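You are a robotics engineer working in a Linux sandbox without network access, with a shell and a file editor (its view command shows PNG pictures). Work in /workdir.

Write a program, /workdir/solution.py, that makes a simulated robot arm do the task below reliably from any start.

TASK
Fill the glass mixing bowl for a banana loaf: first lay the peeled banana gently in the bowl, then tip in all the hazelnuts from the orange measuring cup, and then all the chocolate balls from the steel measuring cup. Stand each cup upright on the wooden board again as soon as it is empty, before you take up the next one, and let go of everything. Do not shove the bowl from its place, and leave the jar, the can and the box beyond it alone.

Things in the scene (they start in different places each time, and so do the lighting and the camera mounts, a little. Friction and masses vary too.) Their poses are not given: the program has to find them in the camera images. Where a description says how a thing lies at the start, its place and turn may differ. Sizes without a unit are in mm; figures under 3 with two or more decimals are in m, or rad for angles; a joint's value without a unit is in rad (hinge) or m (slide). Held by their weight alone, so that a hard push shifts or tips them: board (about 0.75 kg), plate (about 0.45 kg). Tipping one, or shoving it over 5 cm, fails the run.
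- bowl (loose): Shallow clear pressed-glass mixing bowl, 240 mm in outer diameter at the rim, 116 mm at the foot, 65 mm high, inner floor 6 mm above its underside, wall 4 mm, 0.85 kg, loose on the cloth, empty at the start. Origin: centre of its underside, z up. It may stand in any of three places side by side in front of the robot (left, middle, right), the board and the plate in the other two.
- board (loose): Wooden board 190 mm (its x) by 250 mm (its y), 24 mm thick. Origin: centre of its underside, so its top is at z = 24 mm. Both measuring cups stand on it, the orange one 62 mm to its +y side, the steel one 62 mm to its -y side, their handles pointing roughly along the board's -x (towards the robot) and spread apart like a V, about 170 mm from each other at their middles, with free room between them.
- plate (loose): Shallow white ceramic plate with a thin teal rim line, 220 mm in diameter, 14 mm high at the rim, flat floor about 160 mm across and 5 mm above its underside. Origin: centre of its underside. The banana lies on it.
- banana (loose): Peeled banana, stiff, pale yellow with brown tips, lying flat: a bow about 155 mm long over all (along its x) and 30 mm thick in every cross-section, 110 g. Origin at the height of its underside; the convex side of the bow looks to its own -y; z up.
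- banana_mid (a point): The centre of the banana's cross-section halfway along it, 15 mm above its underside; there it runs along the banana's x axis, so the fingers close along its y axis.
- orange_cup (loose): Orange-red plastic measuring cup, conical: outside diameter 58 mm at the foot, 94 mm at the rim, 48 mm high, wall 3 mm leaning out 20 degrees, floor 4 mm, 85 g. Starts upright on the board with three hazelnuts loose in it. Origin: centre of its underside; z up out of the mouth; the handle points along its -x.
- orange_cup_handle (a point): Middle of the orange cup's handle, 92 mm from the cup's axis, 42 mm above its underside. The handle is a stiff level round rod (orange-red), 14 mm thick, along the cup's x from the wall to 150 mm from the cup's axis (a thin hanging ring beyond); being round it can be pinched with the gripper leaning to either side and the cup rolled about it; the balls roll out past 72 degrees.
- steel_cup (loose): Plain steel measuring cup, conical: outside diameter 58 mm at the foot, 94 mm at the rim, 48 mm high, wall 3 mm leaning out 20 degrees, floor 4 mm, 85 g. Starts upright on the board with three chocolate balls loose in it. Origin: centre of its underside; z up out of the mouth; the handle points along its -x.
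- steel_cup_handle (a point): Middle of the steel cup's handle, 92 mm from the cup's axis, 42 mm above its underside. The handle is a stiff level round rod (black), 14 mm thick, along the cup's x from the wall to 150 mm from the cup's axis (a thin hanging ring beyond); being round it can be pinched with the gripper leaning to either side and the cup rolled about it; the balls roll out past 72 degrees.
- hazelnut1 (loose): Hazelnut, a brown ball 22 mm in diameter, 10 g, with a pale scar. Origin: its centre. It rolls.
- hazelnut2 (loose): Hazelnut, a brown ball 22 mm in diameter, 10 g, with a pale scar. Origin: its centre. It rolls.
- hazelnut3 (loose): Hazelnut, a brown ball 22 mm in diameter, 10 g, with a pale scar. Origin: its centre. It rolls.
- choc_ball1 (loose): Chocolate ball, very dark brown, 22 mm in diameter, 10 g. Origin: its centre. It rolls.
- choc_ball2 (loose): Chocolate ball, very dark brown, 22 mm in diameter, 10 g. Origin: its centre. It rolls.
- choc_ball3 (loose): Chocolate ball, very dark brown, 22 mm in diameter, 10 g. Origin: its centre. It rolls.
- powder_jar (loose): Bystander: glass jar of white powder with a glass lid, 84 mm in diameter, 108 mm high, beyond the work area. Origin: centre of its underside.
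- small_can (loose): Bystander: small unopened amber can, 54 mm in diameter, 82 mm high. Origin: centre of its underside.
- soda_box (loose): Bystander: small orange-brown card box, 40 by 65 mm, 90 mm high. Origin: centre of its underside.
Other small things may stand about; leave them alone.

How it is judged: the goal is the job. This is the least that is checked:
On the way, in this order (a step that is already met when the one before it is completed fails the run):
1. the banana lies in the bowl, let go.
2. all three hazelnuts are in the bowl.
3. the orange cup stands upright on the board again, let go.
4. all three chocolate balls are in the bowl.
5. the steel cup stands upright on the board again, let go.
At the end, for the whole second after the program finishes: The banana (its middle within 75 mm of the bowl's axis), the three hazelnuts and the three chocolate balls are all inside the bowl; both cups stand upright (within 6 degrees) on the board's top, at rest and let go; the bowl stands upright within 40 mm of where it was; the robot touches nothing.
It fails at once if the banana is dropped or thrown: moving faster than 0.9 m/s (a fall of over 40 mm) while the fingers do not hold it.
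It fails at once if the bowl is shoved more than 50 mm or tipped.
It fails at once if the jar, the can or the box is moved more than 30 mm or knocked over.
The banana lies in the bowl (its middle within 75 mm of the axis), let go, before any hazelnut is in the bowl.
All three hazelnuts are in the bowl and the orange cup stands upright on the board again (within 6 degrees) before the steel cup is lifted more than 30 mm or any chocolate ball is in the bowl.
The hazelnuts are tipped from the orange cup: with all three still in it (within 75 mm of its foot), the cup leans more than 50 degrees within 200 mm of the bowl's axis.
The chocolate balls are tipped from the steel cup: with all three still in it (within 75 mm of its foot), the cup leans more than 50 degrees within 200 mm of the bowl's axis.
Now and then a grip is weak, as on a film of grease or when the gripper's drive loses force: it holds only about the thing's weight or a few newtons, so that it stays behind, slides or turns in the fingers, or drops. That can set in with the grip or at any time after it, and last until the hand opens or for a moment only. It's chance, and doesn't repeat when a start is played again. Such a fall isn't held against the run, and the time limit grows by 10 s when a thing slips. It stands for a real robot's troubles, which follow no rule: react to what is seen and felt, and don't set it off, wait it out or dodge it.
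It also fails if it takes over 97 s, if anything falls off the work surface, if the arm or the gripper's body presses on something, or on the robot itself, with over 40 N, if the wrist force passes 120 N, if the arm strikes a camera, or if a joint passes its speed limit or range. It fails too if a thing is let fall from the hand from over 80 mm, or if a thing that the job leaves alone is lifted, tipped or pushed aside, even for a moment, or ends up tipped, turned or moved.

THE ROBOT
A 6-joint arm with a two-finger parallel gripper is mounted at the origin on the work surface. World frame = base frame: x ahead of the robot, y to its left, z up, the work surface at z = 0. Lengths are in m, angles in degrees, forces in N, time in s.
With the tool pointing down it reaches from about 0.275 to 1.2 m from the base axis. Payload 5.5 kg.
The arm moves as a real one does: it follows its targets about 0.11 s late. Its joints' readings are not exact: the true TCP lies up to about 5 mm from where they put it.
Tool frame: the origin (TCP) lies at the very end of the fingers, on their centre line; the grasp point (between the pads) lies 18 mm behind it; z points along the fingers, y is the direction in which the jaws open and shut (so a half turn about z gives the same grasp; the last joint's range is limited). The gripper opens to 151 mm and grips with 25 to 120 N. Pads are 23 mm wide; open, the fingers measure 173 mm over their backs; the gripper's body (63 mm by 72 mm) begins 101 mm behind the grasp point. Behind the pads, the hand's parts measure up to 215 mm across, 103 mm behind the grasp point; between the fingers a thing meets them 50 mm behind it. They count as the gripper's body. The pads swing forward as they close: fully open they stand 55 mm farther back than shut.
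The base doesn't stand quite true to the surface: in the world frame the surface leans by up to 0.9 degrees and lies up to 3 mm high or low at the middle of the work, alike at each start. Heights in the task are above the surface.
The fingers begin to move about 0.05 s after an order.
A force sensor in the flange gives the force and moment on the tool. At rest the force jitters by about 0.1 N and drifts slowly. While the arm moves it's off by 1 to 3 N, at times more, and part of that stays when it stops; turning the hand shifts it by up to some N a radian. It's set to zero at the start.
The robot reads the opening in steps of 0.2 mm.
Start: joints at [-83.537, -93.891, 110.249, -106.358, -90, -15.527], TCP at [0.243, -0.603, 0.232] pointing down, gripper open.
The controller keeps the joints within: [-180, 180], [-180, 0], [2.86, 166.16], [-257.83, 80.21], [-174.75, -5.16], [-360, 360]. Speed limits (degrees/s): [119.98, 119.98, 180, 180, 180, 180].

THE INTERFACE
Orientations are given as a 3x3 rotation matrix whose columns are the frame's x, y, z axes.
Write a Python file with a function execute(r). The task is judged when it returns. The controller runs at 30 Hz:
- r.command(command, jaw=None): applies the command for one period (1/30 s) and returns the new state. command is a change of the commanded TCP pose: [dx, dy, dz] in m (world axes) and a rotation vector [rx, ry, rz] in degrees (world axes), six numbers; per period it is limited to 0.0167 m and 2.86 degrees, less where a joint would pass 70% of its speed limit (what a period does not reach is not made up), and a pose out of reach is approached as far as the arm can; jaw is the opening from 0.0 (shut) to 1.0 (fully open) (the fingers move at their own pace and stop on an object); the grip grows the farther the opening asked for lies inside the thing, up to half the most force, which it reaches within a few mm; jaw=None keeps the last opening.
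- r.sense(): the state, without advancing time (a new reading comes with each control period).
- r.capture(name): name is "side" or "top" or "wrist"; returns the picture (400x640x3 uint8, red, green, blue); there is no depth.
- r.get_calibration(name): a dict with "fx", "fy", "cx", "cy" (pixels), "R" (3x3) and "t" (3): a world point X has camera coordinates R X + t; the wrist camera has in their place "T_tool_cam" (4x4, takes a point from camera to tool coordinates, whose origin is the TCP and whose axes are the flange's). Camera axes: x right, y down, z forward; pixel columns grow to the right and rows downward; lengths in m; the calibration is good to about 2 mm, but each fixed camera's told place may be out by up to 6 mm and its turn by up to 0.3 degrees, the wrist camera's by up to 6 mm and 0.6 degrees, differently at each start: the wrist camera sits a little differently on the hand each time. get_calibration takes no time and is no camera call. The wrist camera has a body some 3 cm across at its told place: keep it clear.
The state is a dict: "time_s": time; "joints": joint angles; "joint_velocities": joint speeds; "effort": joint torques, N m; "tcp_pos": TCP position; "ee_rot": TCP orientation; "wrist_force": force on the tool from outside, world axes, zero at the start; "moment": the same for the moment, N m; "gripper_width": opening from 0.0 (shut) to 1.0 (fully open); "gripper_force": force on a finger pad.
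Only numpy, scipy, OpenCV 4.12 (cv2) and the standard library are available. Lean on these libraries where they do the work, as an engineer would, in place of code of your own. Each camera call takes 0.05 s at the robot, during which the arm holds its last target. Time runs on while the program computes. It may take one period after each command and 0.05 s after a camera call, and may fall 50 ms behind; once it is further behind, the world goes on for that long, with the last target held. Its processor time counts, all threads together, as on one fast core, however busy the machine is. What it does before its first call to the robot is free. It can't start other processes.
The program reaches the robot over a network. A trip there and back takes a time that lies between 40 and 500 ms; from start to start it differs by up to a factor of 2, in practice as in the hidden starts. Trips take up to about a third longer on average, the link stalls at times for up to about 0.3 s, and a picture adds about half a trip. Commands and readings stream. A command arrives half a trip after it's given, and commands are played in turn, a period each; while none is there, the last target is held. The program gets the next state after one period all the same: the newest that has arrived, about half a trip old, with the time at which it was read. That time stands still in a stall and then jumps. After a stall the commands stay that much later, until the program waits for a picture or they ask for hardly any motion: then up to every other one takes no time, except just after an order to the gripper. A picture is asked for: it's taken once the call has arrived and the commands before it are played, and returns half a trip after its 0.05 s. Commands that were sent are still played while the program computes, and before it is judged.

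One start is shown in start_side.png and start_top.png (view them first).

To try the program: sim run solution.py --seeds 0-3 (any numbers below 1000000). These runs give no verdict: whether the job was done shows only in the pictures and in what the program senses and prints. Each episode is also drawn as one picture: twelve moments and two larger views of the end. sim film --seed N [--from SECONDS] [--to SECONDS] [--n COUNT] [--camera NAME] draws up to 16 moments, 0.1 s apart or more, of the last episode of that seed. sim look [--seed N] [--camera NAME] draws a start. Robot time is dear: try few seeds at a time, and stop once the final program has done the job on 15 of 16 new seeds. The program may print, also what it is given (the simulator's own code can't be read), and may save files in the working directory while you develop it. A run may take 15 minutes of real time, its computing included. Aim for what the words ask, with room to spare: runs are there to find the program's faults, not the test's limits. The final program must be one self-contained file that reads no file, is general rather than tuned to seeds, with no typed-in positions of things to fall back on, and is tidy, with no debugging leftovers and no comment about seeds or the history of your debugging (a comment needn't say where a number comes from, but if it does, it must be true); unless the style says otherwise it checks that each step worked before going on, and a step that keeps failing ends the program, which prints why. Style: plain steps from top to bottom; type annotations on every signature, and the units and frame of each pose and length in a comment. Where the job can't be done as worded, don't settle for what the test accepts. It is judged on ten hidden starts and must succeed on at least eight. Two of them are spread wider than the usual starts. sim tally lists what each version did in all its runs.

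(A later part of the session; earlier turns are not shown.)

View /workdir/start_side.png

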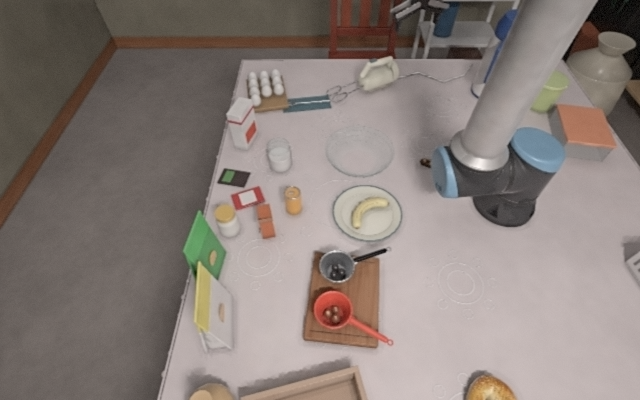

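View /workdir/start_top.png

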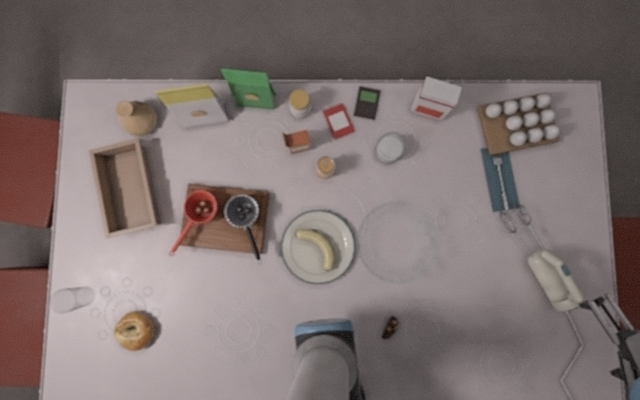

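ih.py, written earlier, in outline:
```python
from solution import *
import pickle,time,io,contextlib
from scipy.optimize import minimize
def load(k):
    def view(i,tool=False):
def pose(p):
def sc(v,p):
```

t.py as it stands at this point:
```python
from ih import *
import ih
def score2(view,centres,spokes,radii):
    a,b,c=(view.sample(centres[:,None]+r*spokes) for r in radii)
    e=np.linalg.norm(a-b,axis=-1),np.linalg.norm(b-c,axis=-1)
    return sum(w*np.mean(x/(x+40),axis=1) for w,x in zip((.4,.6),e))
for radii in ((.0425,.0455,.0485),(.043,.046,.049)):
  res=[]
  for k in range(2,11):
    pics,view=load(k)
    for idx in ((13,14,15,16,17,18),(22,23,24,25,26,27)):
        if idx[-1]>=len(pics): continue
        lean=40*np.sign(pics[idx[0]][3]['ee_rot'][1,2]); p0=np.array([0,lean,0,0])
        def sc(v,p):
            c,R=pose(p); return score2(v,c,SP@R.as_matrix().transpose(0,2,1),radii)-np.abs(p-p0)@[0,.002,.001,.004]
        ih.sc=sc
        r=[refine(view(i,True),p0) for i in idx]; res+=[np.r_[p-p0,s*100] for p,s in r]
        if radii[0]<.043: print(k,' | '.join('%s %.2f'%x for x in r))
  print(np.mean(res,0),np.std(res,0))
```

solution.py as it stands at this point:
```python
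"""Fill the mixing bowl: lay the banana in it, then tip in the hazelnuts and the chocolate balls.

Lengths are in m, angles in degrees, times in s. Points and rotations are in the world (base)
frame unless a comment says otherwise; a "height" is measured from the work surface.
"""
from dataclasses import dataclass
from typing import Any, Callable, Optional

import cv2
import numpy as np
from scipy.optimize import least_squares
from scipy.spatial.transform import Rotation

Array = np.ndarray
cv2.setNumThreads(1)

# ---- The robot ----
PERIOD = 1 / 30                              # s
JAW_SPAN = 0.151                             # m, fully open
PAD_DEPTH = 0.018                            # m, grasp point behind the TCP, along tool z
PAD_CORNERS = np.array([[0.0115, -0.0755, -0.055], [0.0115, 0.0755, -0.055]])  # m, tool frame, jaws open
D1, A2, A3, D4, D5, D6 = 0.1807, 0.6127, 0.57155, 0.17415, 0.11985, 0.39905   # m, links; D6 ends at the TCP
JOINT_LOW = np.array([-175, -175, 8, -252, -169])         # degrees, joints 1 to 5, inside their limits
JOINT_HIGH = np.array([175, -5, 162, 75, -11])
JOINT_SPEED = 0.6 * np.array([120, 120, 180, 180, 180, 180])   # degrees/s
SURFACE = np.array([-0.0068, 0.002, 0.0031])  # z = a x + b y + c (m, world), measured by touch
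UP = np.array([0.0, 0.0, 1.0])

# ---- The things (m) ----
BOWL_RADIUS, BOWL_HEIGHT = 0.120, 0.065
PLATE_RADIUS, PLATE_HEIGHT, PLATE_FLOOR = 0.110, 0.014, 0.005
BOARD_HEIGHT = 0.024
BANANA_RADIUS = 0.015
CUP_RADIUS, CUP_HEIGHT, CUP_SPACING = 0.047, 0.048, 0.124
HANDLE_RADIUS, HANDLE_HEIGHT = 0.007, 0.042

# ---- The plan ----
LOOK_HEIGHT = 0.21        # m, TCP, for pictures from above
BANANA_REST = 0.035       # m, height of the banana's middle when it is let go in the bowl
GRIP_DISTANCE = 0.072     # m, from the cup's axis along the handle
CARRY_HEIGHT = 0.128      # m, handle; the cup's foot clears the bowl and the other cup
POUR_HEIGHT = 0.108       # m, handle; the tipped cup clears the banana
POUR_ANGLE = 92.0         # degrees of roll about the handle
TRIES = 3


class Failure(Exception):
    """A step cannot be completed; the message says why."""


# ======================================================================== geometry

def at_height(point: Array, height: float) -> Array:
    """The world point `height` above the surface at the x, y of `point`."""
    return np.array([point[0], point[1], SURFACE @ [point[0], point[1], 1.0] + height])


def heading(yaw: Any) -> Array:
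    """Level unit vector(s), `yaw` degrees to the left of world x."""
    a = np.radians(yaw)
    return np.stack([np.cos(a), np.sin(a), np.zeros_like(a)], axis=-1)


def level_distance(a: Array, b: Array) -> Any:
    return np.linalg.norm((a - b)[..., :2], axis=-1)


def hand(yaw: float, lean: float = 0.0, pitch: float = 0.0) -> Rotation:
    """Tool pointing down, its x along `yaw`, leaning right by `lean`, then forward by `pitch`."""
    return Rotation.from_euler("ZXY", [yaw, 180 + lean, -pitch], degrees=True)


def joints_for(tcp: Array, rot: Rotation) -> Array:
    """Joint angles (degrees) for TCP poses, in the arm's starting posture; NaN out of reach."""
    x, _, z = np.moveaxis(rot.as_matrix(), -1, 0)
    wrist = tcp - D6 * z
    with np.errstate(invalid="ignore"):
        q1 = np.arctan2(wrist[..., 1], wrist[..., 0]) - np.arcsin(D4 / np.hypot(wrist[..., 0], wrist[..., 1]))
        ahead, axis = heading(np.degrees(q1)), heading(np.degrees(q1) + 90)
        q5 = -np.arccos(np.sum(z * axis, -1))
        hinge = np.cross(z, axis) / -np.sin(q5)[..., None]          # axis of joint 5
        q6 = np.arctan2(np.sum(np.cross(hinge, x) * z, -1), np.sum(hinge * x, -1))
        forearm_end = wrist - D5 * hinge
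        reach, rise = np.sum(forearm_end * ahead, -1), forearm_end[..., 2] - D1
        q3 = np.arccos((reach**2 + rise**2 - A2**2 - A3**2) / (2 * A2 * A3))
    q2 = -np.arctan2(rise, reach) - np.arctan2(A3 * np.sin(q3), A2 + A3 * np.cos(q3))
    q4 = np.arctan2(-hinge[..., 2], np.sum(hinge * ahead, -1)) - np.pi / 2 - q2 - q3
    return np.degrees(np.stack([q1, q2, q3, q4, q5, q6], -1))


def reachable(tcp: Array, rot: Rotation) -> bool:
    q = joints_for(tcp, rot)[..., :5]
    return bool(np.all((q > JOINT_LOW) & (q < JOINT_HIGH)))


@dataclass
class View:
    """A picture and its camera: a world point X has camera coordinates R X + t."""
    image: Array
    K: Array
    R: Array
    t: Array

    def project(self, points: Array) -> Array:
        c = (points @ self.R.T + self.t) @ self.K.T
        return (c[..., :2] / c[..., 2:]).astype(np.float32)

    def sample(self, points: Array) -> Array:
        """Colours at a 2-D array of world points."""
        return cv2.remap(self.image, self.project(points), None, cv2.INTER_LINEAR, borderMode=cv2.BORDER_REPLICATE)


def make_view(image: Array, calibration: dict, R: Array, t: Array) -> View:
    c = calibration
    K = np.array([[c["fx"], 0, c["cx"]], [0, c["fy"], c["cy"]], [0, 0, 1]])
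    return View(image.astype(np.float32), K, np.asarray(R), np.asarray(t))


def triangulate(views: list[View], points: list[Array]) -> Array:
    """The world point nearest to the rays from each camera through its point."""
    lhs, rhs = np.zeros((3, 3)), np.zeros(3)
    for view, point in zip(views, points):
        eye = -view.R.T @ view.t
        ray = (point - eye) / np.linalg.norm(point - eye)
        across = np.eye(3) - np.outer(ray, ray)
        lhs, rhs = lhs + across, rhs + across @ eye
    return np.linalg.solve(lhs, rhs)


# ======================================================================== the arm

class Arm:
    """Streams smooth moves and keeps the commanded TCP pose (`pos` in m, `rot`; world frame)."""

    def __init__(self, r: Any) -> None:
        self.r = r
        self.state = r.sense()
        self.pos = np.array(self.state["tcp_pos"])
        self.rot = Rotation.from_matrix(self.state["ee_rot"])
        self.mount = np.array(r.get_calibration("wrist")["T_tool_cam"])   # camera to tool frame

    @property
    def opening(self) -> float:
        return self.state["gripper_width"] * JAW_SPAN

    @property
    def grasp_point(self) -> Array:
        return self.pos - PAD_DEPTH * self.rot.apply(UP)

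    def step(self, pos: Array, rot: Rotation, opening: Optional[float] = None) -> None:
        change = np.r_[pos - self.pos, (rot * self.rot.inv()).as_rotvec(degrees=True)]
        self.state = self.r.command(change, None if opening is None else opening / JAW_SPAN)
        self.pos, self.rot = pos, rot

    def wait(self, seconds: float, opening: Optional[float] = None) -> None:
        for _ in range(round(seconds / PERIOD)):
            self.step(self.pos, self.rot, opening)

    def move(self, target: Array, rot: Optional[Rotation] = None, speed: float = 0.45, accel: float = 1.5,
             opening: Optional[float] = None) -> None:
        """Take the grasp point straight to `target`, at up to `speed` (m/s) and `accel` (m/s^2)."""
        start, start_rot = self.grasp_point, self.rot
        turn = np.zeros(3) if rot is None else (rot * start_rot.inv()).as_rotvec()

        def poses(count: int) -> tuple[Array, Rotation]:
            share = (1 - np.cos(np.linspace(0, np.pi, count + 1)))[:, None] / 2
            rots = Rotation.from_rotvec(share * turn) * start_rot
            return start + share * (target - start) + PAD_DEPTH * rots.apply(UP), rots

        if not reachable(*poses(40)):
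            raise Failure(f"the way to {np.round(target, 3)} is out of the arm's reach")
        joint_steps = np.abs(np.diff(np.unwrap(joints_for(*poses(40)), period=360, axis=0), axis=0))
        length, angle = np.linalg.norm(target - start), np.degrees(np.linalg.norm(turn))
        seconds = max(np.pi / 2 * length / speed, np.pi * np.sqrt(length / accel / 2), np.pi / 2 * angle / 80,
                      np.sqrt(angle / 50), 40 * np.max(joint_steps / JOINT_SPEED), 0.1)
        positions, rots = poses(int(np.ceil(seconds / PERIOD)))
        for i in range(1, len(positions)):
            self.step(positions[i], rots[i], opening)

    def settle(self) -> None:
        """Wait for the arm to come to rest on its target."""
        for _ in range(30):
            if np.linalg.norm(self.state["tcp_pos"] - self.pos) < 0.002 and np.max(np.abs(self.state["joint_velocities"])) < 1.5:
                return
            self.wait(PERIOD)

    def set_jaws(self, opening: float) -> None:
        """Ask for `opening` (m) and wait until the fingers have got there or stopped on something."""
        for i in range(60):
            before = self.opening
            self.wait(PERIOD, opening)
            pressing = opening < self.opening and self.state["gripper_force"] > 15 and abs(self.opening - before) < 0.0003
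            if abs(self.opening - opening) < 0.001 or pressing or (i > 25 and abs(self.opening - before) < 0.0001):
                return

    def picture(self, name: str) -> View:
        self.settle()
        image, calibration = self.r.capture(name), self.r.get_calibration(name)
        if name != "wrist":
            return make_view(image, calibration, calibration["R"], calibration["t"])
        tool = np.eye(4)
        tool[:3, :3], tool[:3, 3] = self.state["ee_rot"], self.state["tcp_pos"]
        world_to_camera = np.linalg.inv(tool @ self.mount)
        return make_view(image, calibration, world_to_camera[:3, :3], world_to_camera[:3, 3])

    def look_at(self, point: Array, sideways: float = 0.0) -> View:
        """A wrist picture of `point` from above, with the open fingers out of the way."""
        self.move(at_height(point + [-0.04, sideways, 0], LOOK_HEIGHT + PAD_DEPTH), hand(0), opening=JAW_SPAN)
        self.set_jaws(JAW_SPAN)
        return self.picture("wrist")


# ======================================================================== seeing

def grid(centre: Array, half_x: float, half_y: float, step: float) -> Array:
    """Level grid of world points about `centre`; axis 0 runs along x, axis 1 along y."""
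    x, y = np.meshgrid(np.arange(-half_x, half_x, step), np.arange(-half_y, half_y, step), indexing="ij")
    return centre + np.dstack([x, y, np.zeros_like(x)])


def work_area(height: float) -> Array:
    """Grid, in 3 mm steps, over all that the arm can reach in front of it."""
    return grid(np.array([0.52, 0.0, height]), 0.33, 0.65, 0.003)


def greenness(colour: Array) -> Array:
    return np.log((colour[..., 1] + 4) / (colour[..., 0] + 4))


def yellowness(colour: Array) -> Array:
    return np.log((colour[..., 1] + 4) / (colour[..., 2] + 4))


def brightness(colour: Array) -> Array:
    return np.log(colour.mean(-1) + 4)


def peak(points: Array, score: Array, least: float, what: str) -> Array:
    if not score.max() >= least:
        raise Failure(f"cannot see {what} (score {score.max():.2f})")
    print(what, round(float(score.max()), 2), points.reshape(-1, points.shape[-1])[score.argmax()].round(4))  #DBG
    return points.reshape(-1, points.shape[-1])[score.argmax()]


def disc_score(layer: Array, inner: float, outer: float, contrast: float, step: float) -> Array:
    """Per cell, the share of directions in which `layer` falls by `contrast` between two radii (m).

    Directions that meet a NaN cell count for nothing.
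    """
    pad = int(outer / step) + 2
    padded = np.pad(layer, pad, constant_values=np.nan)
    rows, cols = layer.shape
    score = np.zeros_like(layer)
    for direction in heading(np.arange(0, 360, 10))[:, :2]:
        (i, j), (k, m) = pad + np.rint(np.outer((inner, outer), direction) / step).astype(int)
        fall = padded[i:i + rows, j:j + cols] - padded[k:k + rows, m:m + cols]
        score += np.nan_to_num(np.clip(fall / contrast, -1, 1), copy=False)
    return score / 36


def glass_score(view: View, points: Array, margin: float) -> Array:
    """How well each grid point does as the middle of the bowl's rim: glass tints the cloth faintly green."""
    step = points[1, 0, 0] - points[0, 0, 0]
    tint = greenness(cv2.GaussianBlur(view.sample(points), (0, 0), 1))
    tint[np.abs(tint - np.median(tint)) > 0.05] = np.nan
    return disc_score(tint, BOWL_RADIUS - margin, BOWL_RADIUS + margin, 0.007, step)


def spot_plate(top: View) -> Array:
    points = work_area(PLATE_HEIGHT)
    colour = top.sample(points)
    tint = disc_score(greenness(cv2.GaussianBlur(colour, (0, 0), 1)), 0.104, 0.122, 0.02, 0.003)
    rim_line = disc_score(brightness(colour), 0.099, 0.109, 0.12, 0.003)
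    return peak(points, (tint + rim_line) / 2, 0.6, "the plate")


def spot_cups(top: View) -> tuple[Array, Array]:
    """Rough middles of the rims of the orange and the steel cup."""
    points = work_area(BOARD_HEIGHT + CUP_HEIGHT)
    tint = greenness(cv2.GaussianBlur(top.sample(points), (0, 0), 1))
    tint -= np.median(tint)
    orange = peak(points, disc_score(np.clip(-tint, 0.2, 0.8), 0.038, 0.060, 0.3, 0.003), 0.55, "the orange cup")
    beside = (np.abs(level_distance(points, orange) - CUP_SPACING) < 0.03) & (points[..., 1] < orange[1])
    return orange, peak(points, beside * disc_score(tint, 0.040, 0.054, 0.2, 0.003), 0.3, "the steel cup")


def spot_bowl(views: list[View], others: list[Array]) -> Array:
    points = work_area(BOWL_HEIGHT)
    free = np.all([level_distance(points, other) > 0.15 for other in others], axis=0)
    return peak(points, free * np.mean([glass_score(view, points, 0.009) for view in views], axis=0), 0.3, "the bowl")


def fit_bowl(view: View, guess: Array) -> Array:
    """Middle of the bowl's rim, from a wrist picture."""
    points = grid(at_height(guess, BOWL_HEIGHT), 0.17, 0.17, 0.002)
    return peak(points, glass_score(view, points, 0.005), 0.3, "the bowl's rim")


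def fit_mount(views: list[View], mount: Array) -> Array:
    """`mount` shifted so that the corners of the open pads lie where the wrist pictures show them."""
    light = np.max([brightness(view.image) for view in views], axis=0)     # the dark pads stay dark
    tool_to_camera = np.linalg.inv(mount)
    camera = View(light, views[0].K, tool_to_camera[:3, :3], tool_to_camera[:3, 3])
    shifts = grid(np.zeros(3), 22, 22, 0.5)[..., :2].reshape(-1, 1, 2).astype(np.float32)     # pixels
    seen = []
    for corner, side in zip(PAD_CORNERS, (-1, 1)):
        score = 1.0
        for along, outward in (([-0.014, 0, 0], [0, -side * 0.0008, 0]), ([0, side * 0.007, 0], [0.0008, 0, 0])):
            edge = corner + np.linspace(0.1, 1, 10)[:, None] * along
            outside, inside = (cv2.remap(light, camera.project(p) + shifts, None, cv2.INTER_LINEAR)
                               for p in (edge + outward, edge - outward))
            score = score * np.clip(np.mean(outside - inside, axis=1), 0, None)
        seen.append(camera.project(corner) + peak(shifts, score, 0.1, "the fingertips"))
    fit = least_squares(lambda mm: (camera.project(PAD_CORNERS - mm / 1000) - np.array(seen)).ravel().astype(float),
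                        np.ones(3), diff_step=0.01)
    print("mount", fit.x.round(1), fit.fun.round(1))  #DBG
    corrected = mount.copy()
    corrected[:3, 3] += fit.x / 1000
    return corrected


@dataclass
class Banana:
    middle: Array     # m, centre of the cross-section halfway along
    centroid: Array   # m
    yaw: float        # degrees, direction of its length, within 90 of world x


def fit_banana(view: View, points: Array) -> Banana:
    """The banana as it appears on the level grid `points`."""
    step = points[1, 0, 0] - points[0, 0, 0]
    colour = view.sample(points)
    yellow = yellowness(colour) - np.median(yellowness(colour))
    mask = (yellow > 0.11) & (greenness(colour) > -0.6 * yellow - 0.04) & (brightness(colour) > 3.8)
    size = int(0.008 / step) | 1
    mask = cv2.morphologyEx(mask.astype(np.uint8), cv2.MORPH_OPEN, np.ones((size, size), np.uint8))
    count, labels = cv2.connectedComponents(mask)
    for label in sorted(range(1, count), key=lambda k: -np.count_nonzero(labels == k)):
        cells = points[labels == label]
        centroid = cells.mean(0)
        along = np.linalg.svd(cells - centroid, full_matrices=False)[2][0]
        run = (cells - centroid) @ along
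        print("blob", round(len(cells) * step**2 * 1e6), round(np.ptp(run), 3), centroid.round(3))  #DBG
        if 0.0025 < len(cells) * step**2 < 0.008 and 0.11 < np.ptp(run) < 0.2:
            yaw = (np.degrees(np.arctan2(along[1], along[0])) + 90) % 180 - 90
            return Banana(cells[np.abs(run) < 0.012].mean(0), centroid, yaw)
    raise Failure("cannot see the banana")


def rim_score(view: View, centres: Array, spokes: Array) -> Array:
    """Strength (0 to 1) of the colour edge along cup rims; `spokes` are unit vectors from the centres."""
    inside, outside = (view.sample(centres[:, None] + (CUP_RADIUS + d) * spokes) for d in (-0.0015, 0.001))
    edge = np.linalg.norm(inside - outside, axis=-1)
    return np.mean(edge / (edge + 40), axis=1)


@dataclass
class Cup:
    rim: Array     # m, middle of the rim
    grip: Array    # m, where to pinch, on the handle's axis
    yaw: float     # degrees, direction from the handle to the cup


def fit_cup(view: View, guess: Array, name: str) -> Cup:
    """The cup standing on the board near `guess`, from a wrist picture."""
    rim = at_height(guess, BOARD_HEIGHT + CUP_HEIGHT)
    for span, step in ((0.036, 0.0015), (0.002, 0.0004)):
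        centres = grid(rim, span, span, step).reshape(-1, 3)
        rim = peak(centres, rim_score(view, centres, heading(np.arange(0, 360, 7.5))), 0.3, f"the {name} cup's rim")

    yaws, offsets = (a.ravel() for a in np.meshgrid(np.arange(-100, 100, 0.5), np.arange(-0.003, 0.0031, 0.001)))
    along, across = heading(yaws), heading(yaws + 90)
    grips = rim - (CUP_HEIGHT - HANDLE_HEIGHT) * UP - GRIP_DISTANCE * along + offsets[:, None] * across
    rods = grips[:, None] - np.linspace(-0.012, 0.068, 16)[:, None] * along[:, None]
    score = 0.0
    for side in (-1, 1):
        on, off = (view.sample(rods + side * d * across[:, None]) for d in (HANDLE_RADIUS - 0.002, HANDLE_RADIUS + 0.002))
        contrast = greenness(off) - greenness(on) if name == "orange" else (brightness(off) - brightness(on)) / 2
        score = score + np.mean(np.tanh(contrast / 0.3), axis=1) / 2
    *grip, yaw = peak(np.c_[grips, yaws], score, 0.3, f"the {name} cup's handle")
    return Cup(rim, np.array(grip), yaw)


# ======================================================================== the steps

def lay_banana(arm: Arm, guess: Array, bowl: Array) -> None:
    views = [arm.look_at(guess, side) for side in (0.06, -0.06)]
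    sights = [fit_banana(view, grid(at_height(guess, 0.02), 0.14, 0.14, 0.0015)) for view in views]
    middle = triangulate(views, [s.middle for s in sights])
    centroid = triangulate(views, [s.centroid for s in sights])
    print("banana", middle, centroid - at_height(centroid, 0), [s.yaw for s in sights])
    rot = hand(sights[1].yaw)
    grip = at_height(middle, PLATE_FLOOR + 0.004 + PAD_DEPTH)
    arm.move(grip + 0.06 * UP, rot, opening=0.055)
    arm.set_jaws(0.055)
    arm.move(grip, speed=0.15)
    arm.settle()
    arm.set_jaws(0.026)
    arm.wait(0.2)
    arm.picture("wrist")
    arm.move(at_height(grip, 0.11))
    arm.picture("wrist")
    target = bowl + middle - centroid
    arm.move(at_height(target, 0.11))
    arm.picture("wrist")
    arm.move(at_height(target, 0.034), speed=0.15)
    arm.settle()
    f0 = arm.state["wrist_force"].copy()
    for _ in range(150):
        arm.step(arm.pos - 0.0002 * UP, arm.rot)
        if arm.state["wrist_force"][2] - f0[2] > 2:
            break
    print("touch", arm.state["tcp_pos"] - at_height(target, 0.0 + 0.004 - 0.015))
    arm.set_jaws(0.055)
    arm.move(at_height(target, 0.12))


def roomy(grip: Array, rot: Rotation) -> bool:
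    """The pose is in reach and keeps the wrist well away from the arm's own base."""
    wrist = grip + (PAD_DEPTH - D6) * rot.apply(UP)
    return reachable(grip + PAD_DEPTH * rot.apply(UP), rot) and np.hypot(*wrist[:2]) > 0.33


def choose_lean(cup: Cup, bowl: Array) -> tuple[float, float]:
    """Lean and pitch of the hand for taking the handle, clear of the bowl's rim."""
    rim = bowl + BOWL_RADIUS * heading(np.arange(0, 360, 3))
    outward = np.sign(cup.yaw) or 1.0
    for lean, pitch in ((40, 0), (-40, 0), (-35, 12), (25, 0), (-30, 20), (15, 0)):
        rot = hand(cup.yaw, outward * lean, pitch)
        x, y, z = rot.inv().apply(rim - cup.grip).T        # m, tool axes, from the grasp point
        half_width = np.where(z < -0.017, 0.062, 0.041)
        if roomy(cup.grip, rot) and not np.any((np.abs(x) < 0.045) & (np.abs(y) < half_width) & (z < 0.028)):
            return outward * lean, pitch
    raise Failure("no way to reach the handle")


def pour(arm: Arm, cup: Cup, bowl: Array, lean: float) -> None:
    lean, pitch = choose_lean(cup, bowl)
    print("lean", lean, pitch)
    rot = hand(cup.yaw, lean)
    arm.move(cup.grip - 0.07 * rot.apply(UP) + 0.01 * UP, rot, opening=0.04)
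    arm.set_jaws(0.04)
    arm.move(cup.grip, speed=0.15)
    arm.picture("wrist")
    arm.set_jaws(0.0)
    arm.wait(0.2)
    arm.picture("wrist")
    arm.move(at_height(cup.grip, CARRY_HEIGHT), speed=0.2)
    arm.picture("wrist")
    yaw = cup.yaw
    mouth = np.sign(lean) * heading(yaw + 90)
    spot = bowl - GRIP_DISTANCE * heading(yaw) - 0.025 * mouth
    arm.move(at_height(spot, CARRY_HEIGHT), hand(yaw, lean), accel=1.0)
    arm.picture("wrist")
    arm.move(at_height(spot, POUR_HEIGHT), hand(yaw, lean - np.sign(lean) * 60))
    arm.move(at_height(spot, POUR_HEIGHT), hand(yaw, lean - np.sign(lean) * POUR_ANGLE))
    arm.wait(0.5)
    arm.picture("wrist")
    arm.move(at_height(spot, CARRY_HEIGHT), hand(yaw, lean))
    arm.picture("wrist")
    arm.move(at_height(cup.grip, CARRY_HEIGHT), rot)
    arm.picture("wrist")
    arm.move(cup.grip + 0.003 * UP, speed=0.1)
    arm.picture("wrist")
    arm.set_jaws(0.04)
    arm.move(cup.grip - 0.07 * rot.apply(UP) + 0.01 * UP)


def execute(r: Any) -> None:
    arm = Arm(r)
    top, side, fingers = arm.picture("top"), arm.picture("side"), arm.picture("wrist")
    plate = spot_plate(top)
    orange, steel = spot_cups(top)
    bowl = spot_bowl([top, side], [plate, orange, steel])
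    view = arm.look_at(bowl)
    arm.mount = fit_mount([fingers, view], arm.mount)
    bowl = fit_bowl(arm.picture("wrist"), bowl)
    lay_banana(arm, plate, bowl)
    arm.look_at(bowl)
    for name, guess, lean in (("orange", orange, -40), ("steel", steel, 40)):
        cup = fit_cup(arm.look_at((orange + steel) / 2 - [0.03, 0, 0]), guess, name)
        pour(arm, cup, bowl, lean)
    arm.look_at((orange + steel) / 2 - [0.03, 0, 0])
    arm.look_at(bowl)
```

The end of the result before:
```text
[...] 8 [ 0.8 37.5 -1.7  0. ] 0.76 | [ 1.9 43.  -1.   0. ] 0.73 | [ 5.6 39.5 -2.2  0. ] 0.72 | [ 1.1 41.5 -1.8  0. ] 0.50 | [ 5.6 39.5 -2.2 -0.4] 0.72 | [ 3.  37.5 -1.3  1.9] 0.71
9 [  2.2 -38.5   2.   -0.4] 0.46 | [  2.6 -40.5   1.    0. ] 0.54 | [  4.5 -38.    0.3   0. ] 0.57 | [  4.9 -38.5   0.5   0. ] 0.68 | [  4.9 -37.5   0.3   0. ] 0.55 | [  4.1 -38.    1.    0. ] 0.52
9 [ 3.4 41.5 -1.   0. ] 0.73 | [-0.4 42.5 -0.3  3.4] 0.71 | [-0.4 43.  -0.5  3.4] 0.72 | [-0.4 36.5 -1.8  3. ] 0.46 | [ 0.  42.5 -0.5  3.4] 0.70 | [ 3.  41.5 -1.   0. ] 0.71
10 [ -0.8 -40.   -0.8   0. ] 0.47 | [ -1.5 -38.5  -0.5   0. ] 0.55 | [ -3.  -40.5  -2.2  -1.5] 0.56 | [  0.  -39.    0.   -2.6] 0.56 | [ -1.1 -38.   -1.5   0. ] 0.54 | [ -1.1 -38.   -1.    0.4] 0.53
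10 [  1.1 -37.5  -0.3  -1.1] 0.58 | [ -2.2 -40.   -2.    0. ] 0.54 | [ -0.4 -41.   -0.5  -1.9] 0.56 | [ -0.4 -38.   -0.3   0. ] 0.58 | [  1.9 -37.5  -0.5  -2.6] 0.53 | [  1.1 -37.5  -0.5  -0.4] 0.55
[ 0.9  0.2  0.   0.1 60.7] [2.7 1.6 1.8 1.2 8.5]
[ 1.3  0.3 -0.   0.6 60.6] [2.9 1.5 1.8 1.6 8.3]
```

```bash
cd /workdir; cat > t.py <<'E'
from ih import *
def find(view,points,name):
    colour=view.sample(points); red=np.median(greenness(colour))-greenness(colour); dark=np.median(brightness(colour))-brightness(colour)
    mask=(red>0.17)&(dark>0.1) if name=='orange' else (dark>0.55)&(red<0.17)
    disc=cv2.getStructuringElement(cv2.MORPH_ELLIPSE,(17,17)).astype(np.float32)
    s=cv2.filter2D(mask.astype(np.float32),-1,disc/disc.sum()); out=[]
    for _ in range(5):
        i=np.unravel_index(s.argmax(),s.shape); out.append((s[i],red[i],dark[i])); s[level_distance(points,points[i])<.017]=0
    return np.array(out),mask
np.set_printoptions(precision=2)
ms=[]
for k in (2,3,4,5,6,8,9,10):
    pics,view=load(k); p=pics[-1][3]['tcp_pos']+[.04,0,0]; G=grid(at_height(p,.02),.11,.11,.001); v=view(len(pics)-1)
    a,m1=find(v,G,'orange'); b,m2=find(v,G,'steel'); print(k,a[:,0],b[:,0],a[:3,1],a[:3,2],b[:3,1],b[:3,2])
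    ms.append(np.vstack([v.sample(G)[...,::-1],np.dstack([m2,m2*0,m1])*255]))
cv2.imwrite('w.png',np.hstack(ms).astype(np.uint8))
E
python3 t.py
```

View /workdir/w.png

```text
2 [1.   0.99 0.98 0.1  0.06] [0.99 0.99 0.97 0.61 0.58] [0.26 0.27 0.28] [0.57 0.54 0.67] [0.04 0.05 0.03] [1.27 1.15 1.16]
3 [1.   0.96 0.89 0.11 0.08] [1.   1.   1.   1.   0.93] [0.28 0.27 0.29] [0.56 0.55 0.61] [0.05 0.04 0.05] [1.15 1.06 1.23]
4 [0.96 0.96 0.81 0.04 0.01] [1.   1.   0.97 0.95 0.57] [0.22 0.23 0.22] [0.43 0.53 0.41] [0.02 0.05 0.04] [0.97 1.2  1.  ]
5 [1.   1.   0.95 0.22 0.08] [1.   0.97 0.97 0.96 0.92] [0.28 0.29 0.26] [0.56 0.6  0.49] [0.04 0.04 0.05] [1.   1.11 1.14]
6 [0.83 0.79 0.77 0.   0.  ] [0.9  0.89 0.88 0.3  0.23] [0.2  0.19 0.19] [0.4  0.41 0.39] [0.02 0.01 0.02] [0.67 0.65 0.68]
8 [1.   0.99 0.96 0.11 0.09] [1.   0.98 0.98 0.94 0.76] [0.27 0.25 0.25] [0.57 0.47 0.51] [0.04 0.05 0.08] [1.39 1.18 1.31]
9 [1.   1.   0.94 0.04 0.04] [1.   0.99 0.94 0.68 0.49] [0.28 0.29 0.29] [0.6  0.61 0.6 ] [0.05 0.05 0.03] [1.53 1.6  0.97]
10 [1.   0.99 0.99 0.08 0.06] [1.   1.   1.   0.47 0.45] [0.27 0.26 0.25] [0.51 0.58 0.51] [0.05 0.05 0.04] [1.3  1.11 1.2 ]
```

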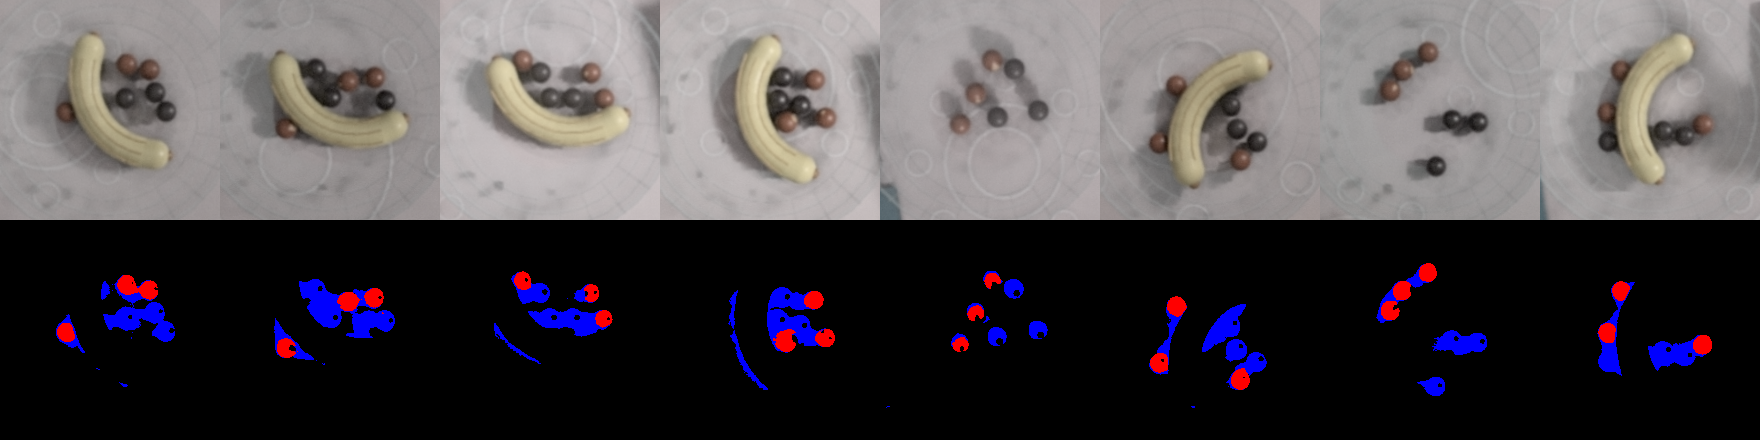

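```bash
cd /workdir; python3 - <<'E'
s=open('solution.py').read()

# ---- move with grip watch
s=s.replace('''             opening: Optional[float] = None) -> None:
        """Take the grasp point straight to `target`, at up to `speed` (m/s) and `accel` (m/s^2)."""''','''             opening: Optional[float] = None, stop: Optional[Callable[[], bool]] = None) -> bool:
        """Take the grasp point straight to `target`, at up to `speed` (m/s) and `accel` (m/s^2).

        Brakes along the way, and returns False, if `stop` comes true.
        """''')
s=s.replace('''        def poses(count: int) -> tuple[Array, Rotation]:
            share = (1 - np.cos(np.linspace(0, np.pi, count + 1)))[:, None] / 2
''','''        def poses(progress: Any) -> tuple[Array, Rotation]:
            share = (1 - np.cos(np.pi * np.asarray(progress)))[..., None] / 2
''')
s=s.replace('''        if not reachable(*poses(40)):''','''        path = poses(np.linspace(0, 1, 41))
        if not reachable(*path):''').replace("joints_for(*poses(40))","joints_for(*path)")
s=s.replace('''        positions, rots = poses(int(np.ceil(seconds / PERIOD)))
        for i in range(1, len(positions)):
            self.step(positions[i], rots[i], opening)
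''','''        progress, pace = 0.0, 1.0
        while progress < 1 and pace > 0:
            progress = min(1.0, progress + pace * PERIOD / seconds)
            self.step(*poses(progress), opening)
            if pace < 1 or (stop is not None and stop()):
                pace -= 0.15
        return pace == 1

    def lower(self, depth: float, speed: float) -> None:
        """Go down by `depth` (m) at `speed` (m/s), or until the held thing is felt to touch."""
        self.settle()
        self.wait(0.1)
        free = self.state["wrist_force"][2]
        for _ in range(round(depth / speed / PERIOD)):
            self.step(self.pos - speed * PERIOD * UP, self.rot)
            if self.state["wrist_force"][2] - free > 3:
                self.step(np.r_[self.pos[:2], self.state["tcp_pos"][2]], self.rot)
                print("touched", self.grasp_point - at_height(self.pos, 0))  #DBG
                break
        self.settle()
''')
s=s.replace('''    def step(self''','''    def grip_weak(self) -> bool:
        return self.state["gripper_force"] < FIRM_GRIP

    def hand_empty(self, thickness: float) -> bool:
        """The fingers have shut further than a thing `thickness` (m) thick would let them."""
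        return self.opening < thickness - 0.006

    def step(self''',1)
s=s.replace('''UP = np''','''FIRM_GRIP = 45.0                             # N on a pad; a sound grip gives about 60
UP = np''',1)
s=s.replace("BANANA_RADIUS = 0.015","BANANA_RADIUS, BALL_RADIUS = 0.015, 0.011")
s=s.replace("CUP_RADIUS, CUP_HEIGHT, CUP_SPACING = 0.047, 0.048, 0.124","CUP_RADIUS, CUP_FOOT_RADIUS, CUP_HEIGHT, CUP_SPACING = 0.047, 0.029, 0.048, 0.124")
s=s.replace("BANANA_REST = 0.035       # m, height of the banana's middle when it is let go in the bowl","BANANA_REST = 0.028       # m, height of the banana's middle, just above where it rests in the bowl")
s=s.replace("CARRY_HEIGHT = 0.128","CARRY_HEIGHT = 0.135")

a=s.index('def rim_score'); b=s.index('@dataclass\nclass Cup')
s=s[:a]+'''def find_balls(view: View, points: Array, kind: str) -> list[Array]:
    """Middles of the hazelnuts or chocolate balls on the level grid `points` (1 mm steps)."""
    colour = view.sample(points)
    red, dark = (np.median(layer) - layer for layer in (greenness(colour), brightness(colour)))
    if kind == "hazelnuts":
        like, outline = (red > 0.12) & (dark > 0.1), disc_score(red, 0.007, 0.014, 0.04, 0.001)
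    else:
        like, outline = (red < 0.12) & (dark > 0.45), disc_score(dark, 0.0085, 0.013, 0.1, 0.001)
    disc = cv2.getStructuringElement(cv2.MORPH_ELLIPSE, (17, 17)).astype(np.float32)
    score = cv2.filter2D(like.astype(np.float32), -1, disc / disc.sum()) * outline
    balls = []
    while score.max() > 0.45:
        print(kind, round(float(score.max()), 2), end=" ")  #DBG
        balls.append(points[np.unravel_index(score.argmax(), score.shape)])
        score[level_distance(points, balls[-1]) < 0.018] = 0
    print(kind, "next", round(float(score.max()), 2))  #DBG
    return balls


def rim_score(view: View, centres: Array, spokes: Array) -> Array:
    """Strength (0 to 1) of both edges of cup rims; `spokes` are unit vectors from the centres to the rim."""
    inside, lip, outside = (view.sample(centres[:, None] + (CUP_RADIUS + d) * spokes) for d in (-0.0045, -0.0015, 0.0015))
    inner_edge, outer_edge = np.linalg.norm(inside - lip, axis=-1), np.linalg.norm(lip - outside, axis=-1)
    return np.mean(0.4 * inner_edge / (inner_edge + 40) + 0.6 * outer_edge / (outer_edge + 40), axis=1)


'''+s[b:]
s=s.replace("heading(np.arange(0, 360, 7.5))","SPOKES")
s=s.replace('''# ======================================================================== the steps''','''def held_pose(hold: Array) -> tuple[Array, Rotation]:
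    """Middle of the rim (m, from the grasp point) and turn of a held cup, in tool axes.

    A hold is (droop, roll, slide, sink): degrees turned between the pads towards the fingertips,
    degrees about the handle, mm slid along the handle and mm slid towards the fingertips.
    """
    droop, roll, slide, sink = np.moveaxis(hold, -1, 0)
    rot = Rotation.from_euler("YX", np.stack([-droop, 180 - roll], -1), degrees=True)
    rim = np.stack([GRIP_DISTANCE + slide / 1000, 0 * slide, 0 * slide + CUP_HEIGHT - HANDLE_HEIGHT], -1)
    return rot.apply(rim) + sink[..., None] / 1000 * UP, rot


def fit_hold(arm: Arm, last: Array) -> Array:
    """How the cup sits in the fingers now, from a wrist picture; `last` is how it sat before."""
    view = arm.picture("wrist")

    def best(start: Array, *changes: Any) -> tuple[Array, float]:
        holds = start + np.stack(np.meshgrid(*changes), -1).reshape(-1, 4)
        rims, rots = held_pose(holds)
        spokes = SPOKES @ (arm.rot * rots).as_matrix().transpose(0, 2, 1).astype(np.float32)
        score = rim_score(view, (arm.grasp_point + arm.rot.apply(rims)).astype(np.float32), spokes)
        score = score - np.abs(holds - last) @ [0.0, 0.002, 0.001, 0.003]
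        return holds[score.argmax()], score.max()

    def refine(hold: Array) -> tuple[Array, float]:
        for scale in (1, 1, 0.5, 0.5, 0.25, 0.25):
            hold, score = best(hold, *np.outer([3, 4, 2, 3], [-scale, 0, scale]))
        return hold, score

    hold, score = refine(last)
    if score < 0.42 or abs(hold[0] - last[0]) > 7:
        far = best(last * [0, 1, 0, 0], np.arange(-20, 100, 3), np.arange(-24, 25, 8), np.arange(-4, 40, 3), [0, 5, 10])[0]
        hold, score = max((hold, score), refine(far), key=lambda fit: fit[1])
    print("hold", hold.round(1), round(float(score), 2), round(arm.state["time_s"], 1))  #DBG
    return hold


# ======================================================================== the steps''')
s=s.replace('''UP = np.array([0.0, 0.0, 1.0])
''','''UP = np.array([0.0, 0.0, 1.0])
''').replace('''def level_distance''','''SPOKES = heading(np.arange(0, 360, 9)).astype(np.float32)     # unit vectors round a level circle


def level_distance''',1)
a=s.index('def lay_banana')
s=s[:a]+'''def clear_the_view(arm: Arm) -> View:
    """A top picture with the arm turned aside."""
    arm.move(at_height(arm.grasp_point, LOOK_HEIGHT))
    arm.move(np.array([0.45, np.copysign(0.2, arm.pos[1]), 0.3]), hand(0)) if abs(arm.pos[1]) < 0.2 else None
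    arm.move(np.array([0.25, np.copysign(0.5, arm.pos[1]), 0.4]), hand(0), speed=0.5)
    return arm.picture("top")


def measure_banana(arm: Arm, guess: Array) -> Banana:
    """The banana near `guess`, with its height, from two wrist pictures."""
    first = 0.06 if arm.pos[1] > guess[1] else -0.06
    views = [arm.look_at(guess, sideways) for sideways in (first, -first)]
    sights = [fit_banana(view, grid(at_height(guess, 0.02), 0.17, 0.17, 0.0015)) for view in views]
    centroid = triangulate(views, [sight.centroid for sight in sights])
    bow = np.mean([sight.middle - sight.centroid for sight in sights], axis=0)
    for rest in (0.0, PLATE_FLOOR)[::-1]:
        pass
    print("banana height", centroid[2] - at_height(centroid, 0)[2])  #DBG
    return Banana(centroid + bow, centroid, sights[1].yaw)


def move_banana(arm: Arm, banana: Banana, plate: Array, bowl: Array) -> bool:
    """Take the banana to the bowl and let it go there; False if the grip failed on the way."""
    floor = PLATE_FLOOR if level_distance(banana.middle, plate) < PLATE_RADIUS else 0.0
    middle = at_height(banana.middle, floor + BANANA_RADIUS)
    if banana.middle[2] > middle[2] + 0.006:        # it lies on top of something
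        middle = banana.middle
    below = BANANA_RADIUS - 0.004 - PAD_DEPTH       # m, grasp point under the middle: tips 4 mm off the floor
    grip = middle - below * UP
    arm.move(grip + 0.07 * UP, hand(banana.yaw), opening=0.055)
    arm.set_jaws(0.055)
    arm.move(grip, speed=0.15)
    arm.settle()
    arm.set_jaws(0.015)
    arm.picture("wrist")  #DBG
    arm.wait(0.15)
    if arm.grip_weak():
        arm.set_jaws(0.055)
        arm.move(grip + 0.08 * UP)
        return False

    def lost() -> bool:
        return arm.hand_empty(2 * BANANA_RADIUS)

    spot = at_height(bowl + banana.middle - banana.centroid, BANANA_REST - below)
    arrived = (arm.move(at_height(grip, 0.115), stop=lost) and arm.move(at_height(spot, 0.115), stop=lost)
               and arm.move(spot + 0.010 * UP, speed=0.2, stop=lost))
    if arrived:
        arm.lower(0.010, 0.012)
    arm.set_jaws(0.055)
    arm.move(at_height(arm.grasp_point, 0.125))
    return arrived


def lay_banana(arm: Arm, plate: Array, bowl: Array) -> tuple[Banana, Array]:
    """Step 1. Returns the banana as it lies in the bowl, and the bowl's rim as seen then."""
    guess = plate
    for _ in range(TRIES + 1):
        try:
            banana = measure_banana(arm, guess)
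        except Failure:
            guess = fit_banana(clear_the_view(arm), work_area(0.02)).centroid
            banana = measure_banana(arm, guess)
        if level_distance(banana.middle, bowl) < 0.06:
            return banana, bowl
        if not move_banana(arm, banana, plate, bowl):
            print("the grip on the banana failed; looking for it again")
            guess = arm.grasp_point
            continue
        view, guess = arm.look_at(bowl), bowl
        try:
            banana, bowl = fit_banana(view, grid(at_height(bowl, 0.028), 0.13, 0.13, 0.0015)), fit_bowl(view, bowl)
        except Failure:
            continue
        if level_distance(banana.middle, bowl) < 0.06:
            return banana, bowl
    raise Failure("the banana does not get into the bowl")


def roomy(grip: Array, rot: Rotation) -> bool:
    """The pose is in reach and keeps the wrist well away from the arm's own base."""
    wrist = grip + (PAD_DEPTH - D6) * rot.apply(UP)
    return reachable(grip + PAD_DEPTH * rot.apply(UP), rot) and np.hypot(*wrist[:2]) > 0.33


def clear_of(obstacles: Array, grip: Array, rot: Rotation) -> bool:
    """The hand, opened for a handle, comes to the pose along its fingers without meeting these world points."""
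    x, y, z = rot.inv().apply(obstacles - grip).T        # m, tool axes, from the grasp point
    half_width = np.where(z < -0.017, 0.062, 0.041)
    return not np.any((np.abs(x) < 0.045) & (np.abs(y) < half_width) & (z < 0.028))


class Slip(Exception):
    """The cup is no longer held as it was taken."""


class CupInHand:
    """A cup held by its handle. Its place is that of the grasp point (m, world frame)."""

    def __init__(self, arm: Arm, cup: Cup, obstacles: Array) -> None:
        """Pinch the handle with the hand leaning to one side, outwards if there is room."""
        self.arm, self.cup, self.obstacles = arm, cup, obstacles
        outward = np.sign(cup.yaw) or 1.0
        for lean, self.pitch in ((40, 0), (-40, 0), (-35, 12), (25, 0), (-30, 20), (15, 0), (-15, 20)):
            self.lean = outward * lean
            rot = hand(cup.yaw, self.lean, self.pitch)
            if roomy(cup.grip, rot) and clear_of(obstacles, cup.grip, rot):
                break
        else:
            raise Failure("there is no way to reach the handle")
        print("lean", self.lean, self.pitch)  #DBG
        arm.move(cup.grip - 0.07 * rot.apply(UP) + 0.01 * UP, rot, opening=HANDLE_OPENING)
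        arm.set_jaws(HANDLE_OPENING)
        arm.move(cup.grip, speed=0.15)
        arm.settle()
        arm.set_jaws(0.0)
        self.taken = np.array([-self.pitch, self.lean, 0.0, 0.0])
        self.hold = fit_hold(arm, self.taken)
        self.aloft = False

    def lost(self) -> bool:
        return self.arm.hand_empty(0.011)

    def check(self) -> None:
        """Raise Slip unless the cup is felt and seen to be held as it was taken."""
        self.arm.settle()
        if not self.lost():
            self.hold = fit_hold(self.arm, self.hold)
        if self.lost() or self.arm.grip_weak() or np.any(np.abs(self.hold - self.taken)[:3] > [13, 15, 15]):
            raise Slip

    def carry(self, target: Array, rot: Rotation, speed: float = 0.45) -> None:
        """Move, stopping to check whenever the grip is felt to weaken, and check again at the end."""
        arrived = False
        while not arrived:
            arrived = self.arm.move(target, rot, speed, accel=1.2, stop=self.arm.grip_weak)
            self.check()

    def lift(self) -> None:
        """A small lift first, from which a cup that turns in the fingers can go straight back."""
        if self.arm.grip_weak():
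            raise Slip
        self.carry(self.cup.grip + 0.02 * UP, self.arm.rot, 0.1)
        self.aloft = True
        self.arm.move(at_height(self.cup.grip, CARRY_HEIGHT), speed=0.2, stop=self.arm.grip_weak)
        self.carry(at_height(self.cup.grip, CARRY_HEIGHT), self.arm.rot)

    def plan_pour(self, target: Array) -> tuple[Array, float]:
        """Grasp point and yaw from which rolling the cup drops the balls on `target`."""
        side = np.sign(self.lean)
        for turn in (0, 15, -15, 30, -30, 45, -45, 60, -60, 80, -80):
            yaw = self.cup.yaw + turn
            spot = at_height(target - GRIP_DISTANCE * heading(yaw) - 0.025 * side * heading(yaw + 90), POUR_HEIGHT)
            if all(roomy(spot, hand(yaw, self.lean - side * roll, self.pitch)) for roll in np.linspace(0, POUR_ANGLE + 5, 9)):
                return spot, yaw
        raise Failure("there is no way to tip the cup over the bowl")

    def tip(self, spot: Array, yaw: float) -> None:
        """Roll the cup about its handle, slowly where the balls start to run, and back upright."""
        arm, side = self.arm, np.sign(self.lean)
        for roll in (60, POUR_ANGLE):
            arm.move(spot, hand(yaw, self.lean - side * roll, self.pitch))
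        arm.wait(0.6)
        arm.move(at_height(spot, CARRY_HEIGHT), hand(yaw, self.lean, self.pitch))
        self.check()

    def plan_stand(self, home: Cup) -> tuple[Array, Rotation]:
        """Hand pose that stands the cup at `home`, undoing as much of a droop as the arm can."""
        rim, cup_in_tool = held_pose(self.hold)
        droop = self.hold[0] - self.taken[0]
        for left_over in ([droop] if abs(droop) < 13 else np.arange(0, abs(droop) + 10, 10)):
            for turn in (0, 20, -20, 40, -40, 60, -60):
                rot = hand(home.yaw + turn, self.hold[1], left_over - self.hold[0])
                foot = rot.apply(rim + cup_in_tool.apply(CUP_FOOT_RADIUS * SPOKES - CUP_HEIGHT * UP))
                grip = at_height(home.rim, BOARD_HEIGHT) - [*foot.mean(0)[:2], foot[:, 2].min()]
                if rot.apply(UP)[2] < -0.5 and roomy(grip, rot) and clear_of(self.obstacles, grip, rot):
                    print("stand", left_over, turn, grip - home.grip)  #DBG
                    return grip, rot
        raise Failure("there is no way to stand the cup on the board")

    def stand(self, home: Cup) -> None:
        """Stand the cup on the board, however it sits in the fingers, and let go."""
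        arm = self.arm
        if self.aloft and not self.lost():
            for _ in range(2):
                before = self.hold
                grip, rot = self.plan_stand(home)
                above = max(grip[2] + CARRY_HEIGHT - BOARD_HEIGHT - HANDLE_HEIGHT, arm.grasp_point[2])
                if level_distance(arm.grasp_point, grip) > 0.05 and above > arm.grasp_point[2] + 0.012:
                    arm.move(np.r_[arm.grasp_point[:2], above], speed=0.2)
                arm.move(np.r_[grip[:2], above], rot, accel=1.2, stop=self.lost)
                if self.lost():
                    break
                self.hold = fit_hold(arm, self.hold)
                if abs(self.hold[0] - before[0]) < 10:
                    break
            if not self.lost():
                grip, rot = self.plan_stand(home)
                arm.move(grip + 0.008 * UP, rot, speed=0.15)
                arm.lower(0.016, 0.018)
        elif not self.lost():
            arm.move(self.cup.grip + 0.002 * UP, speed=0.08)
            arm.settle()
        arm.set_jaws(HANDLE_OPENING)
        arm.move(arm.grasp_point - 0.07 * arm.rot.apply(UP) + 0.01 * UP)


def look_at_cup(arm: Arm, guess: Array, name: str) -> Cup:
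    return fit_cup(arm.look_at(guess - [0.03, 0, 0]), guess, name)


def balls_in_bowl(arm: Arm, bowl: Array, kind: str) -> int:
    """How many of that kind can be seen in the bowl, looking past the banana from either side if need be."""
    count = 0
    for sideways in (0.0, -0.08, 0.08):
        count = max(count, len(find_balls(arm.look_at(bowl, sideways), grid(at_height(bowl, 0.02), 0.1, 0.1, 0.001), kind)))
        if count >= 3:
            break
    return count


def empty_cup(arm: Arm, guess: Array, name: str, kind: str, bowl: Array, target: Array, neighbour: Array) -> Cup:
    """Steps 2 and 3: tip the cup's balls in at `target` and stand it on the board again."""
    obstacles = np.vstack([bowl + BOWL_RADIUS * heading(np.arange(0, 360, 3)), neighbour + CUP_RADIUS * SPOKES])
    home = cup = look_at_cup(arm, guess, name)
    for _ in range(TRIES + 1):
        held = CupInHand(arm, cup, obstacles)
        spot, yaw = held.plan_pour(target)
        tipped = False
        try:
            held.lift()
            held.carry(at_height(spot, CARRY_HEIGHT), hand(yaw, held.lean, held.pitch))
            tipped = True
            held.tip(spot, yaw)
        except Slip:
            print(f"the grip on the {name} cup failed; putting it down")
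        held.stand(home)
        cup = look_at_cup(arm, home.rim, name)
        if tipped and balls_in_bowl(arm, bowl, kind) >= 3:
            return cup
    raise Failure(f"the {kind} do not get into the bowl")


def execute(r: Any) -> None:
    arm = Arm(r)
    try:
        top, side, fingers = arm.picture("top"), arm.picture("side"), arm.picture("wrist")
        plate = spot_plate(top)
        orange, steel = spot_cups(top)
        bowl = spot_bowl([top, side], [plate, orange, steel])
        arm.mount = fit_mount([fingers, arm.look_at(bowl)], arm.mount)
        bowl = fit_bowl(arm.picture("wrist"), bowl)

        banana, bowl = lay_banana(arm, plate, bowl)
        hollow = banana.centroid - banana.middle
        target = bowl + 0.015 * hollow / np.linalg.norm(hollow)      # on the open floor inside the banana's bow
        orange = empty_cup(arm, orange, "orange", "hazelnuts", bowl, target, steel).rim
        empty_cup(arm, steel, "steel", "chocolate balls", bowl, target, orange)
        print("done")
    except Failure as failure:
        print(f"stopped: {failure}")
'''
s=s.replace("TRIES = 3","HANDLE_OPENING = 0.040    # m, jaws on the way to a handle\nTRIES = 3")
open('solution.py','w').write(s)
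E
cat > t.py <<'E'
from ih import *
for k in (2,3,4,5,6,8,9,10):
    pics,view=load(k); p=pics[-1][3]['tcp_pos']+[.04,0,0]; G=grid(at_height(p,.02),.1,.1,.001); v=view(len(pics)-1)
    find_balls(v,G,'hazelnuts');find_balls(v,G,'choc')
E
python3 t.py
```

```text
hazelnuts 1.0 hazelnuts 1.0 hazelnuts 1.0 hazelnuts next 0.0
choc 0.96 choc 0.96 choc 0.96 choc 0.59 choc 0.54 choc next 0.4
hazelnuts 1.0 hazelnuts 0.98 hazelnuts 0.94 hazelnuts next 0.02
choc 0.96 choc 0.92 choc 0.84 choc 0.74 choc 0.7 choc 0.56 choc 0.56 choc next 0.24
hazelnuts 1.0 hazelnuts 1.0 hazelnuts 1.0 hazelnuts next 0.01
choc 0.86 choc 0.81 choc 0.8 choc 0.77 choc 0.66 choc 0.65 choc 0.49 choc next 0.34
hazelnuts 1.0 hazelnuts 1.0 hazelnuts 1.0 hazelnuts next 0.04
choc 0.84 choc 0.73 choc 0.7 choc 0.7 choc 0.67 choc 0.67 choc 0.62 choc 0.56 choc 0.52 choc next 0.27
hazelnuts 1.0 hazelnuts 1.0 hazelnuts 0.94 hazelnuts next 0.0
choc 0.94 choc 0.93 choc 0.92 choc next 0.21
hazelnuts 1.0 hazelnuts 1.0 hazelnuts 1.0 hazelnuts next 0.03
choc 0.94 choc 0.92 choc 0.86 choc 0.74 choc 0.68 choc 0.53 choc 0.51 choc next 0.27
hazelnuts 1.0 hazelnuts 1.0 hazelnuts 0.98 hazelnuts next 0.0
choc 0.95 choc 0.93 choc 0.92 choc 0.65 choc 0.56 choc next 0.43
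hazelnuts 1.0 hazelnuts 1.0 hazelnuts 1.0 hazelnuts next 0.06
choc 1.0 choc 0.82 choc 0.79 choc 0.47 choc next 0.38
```

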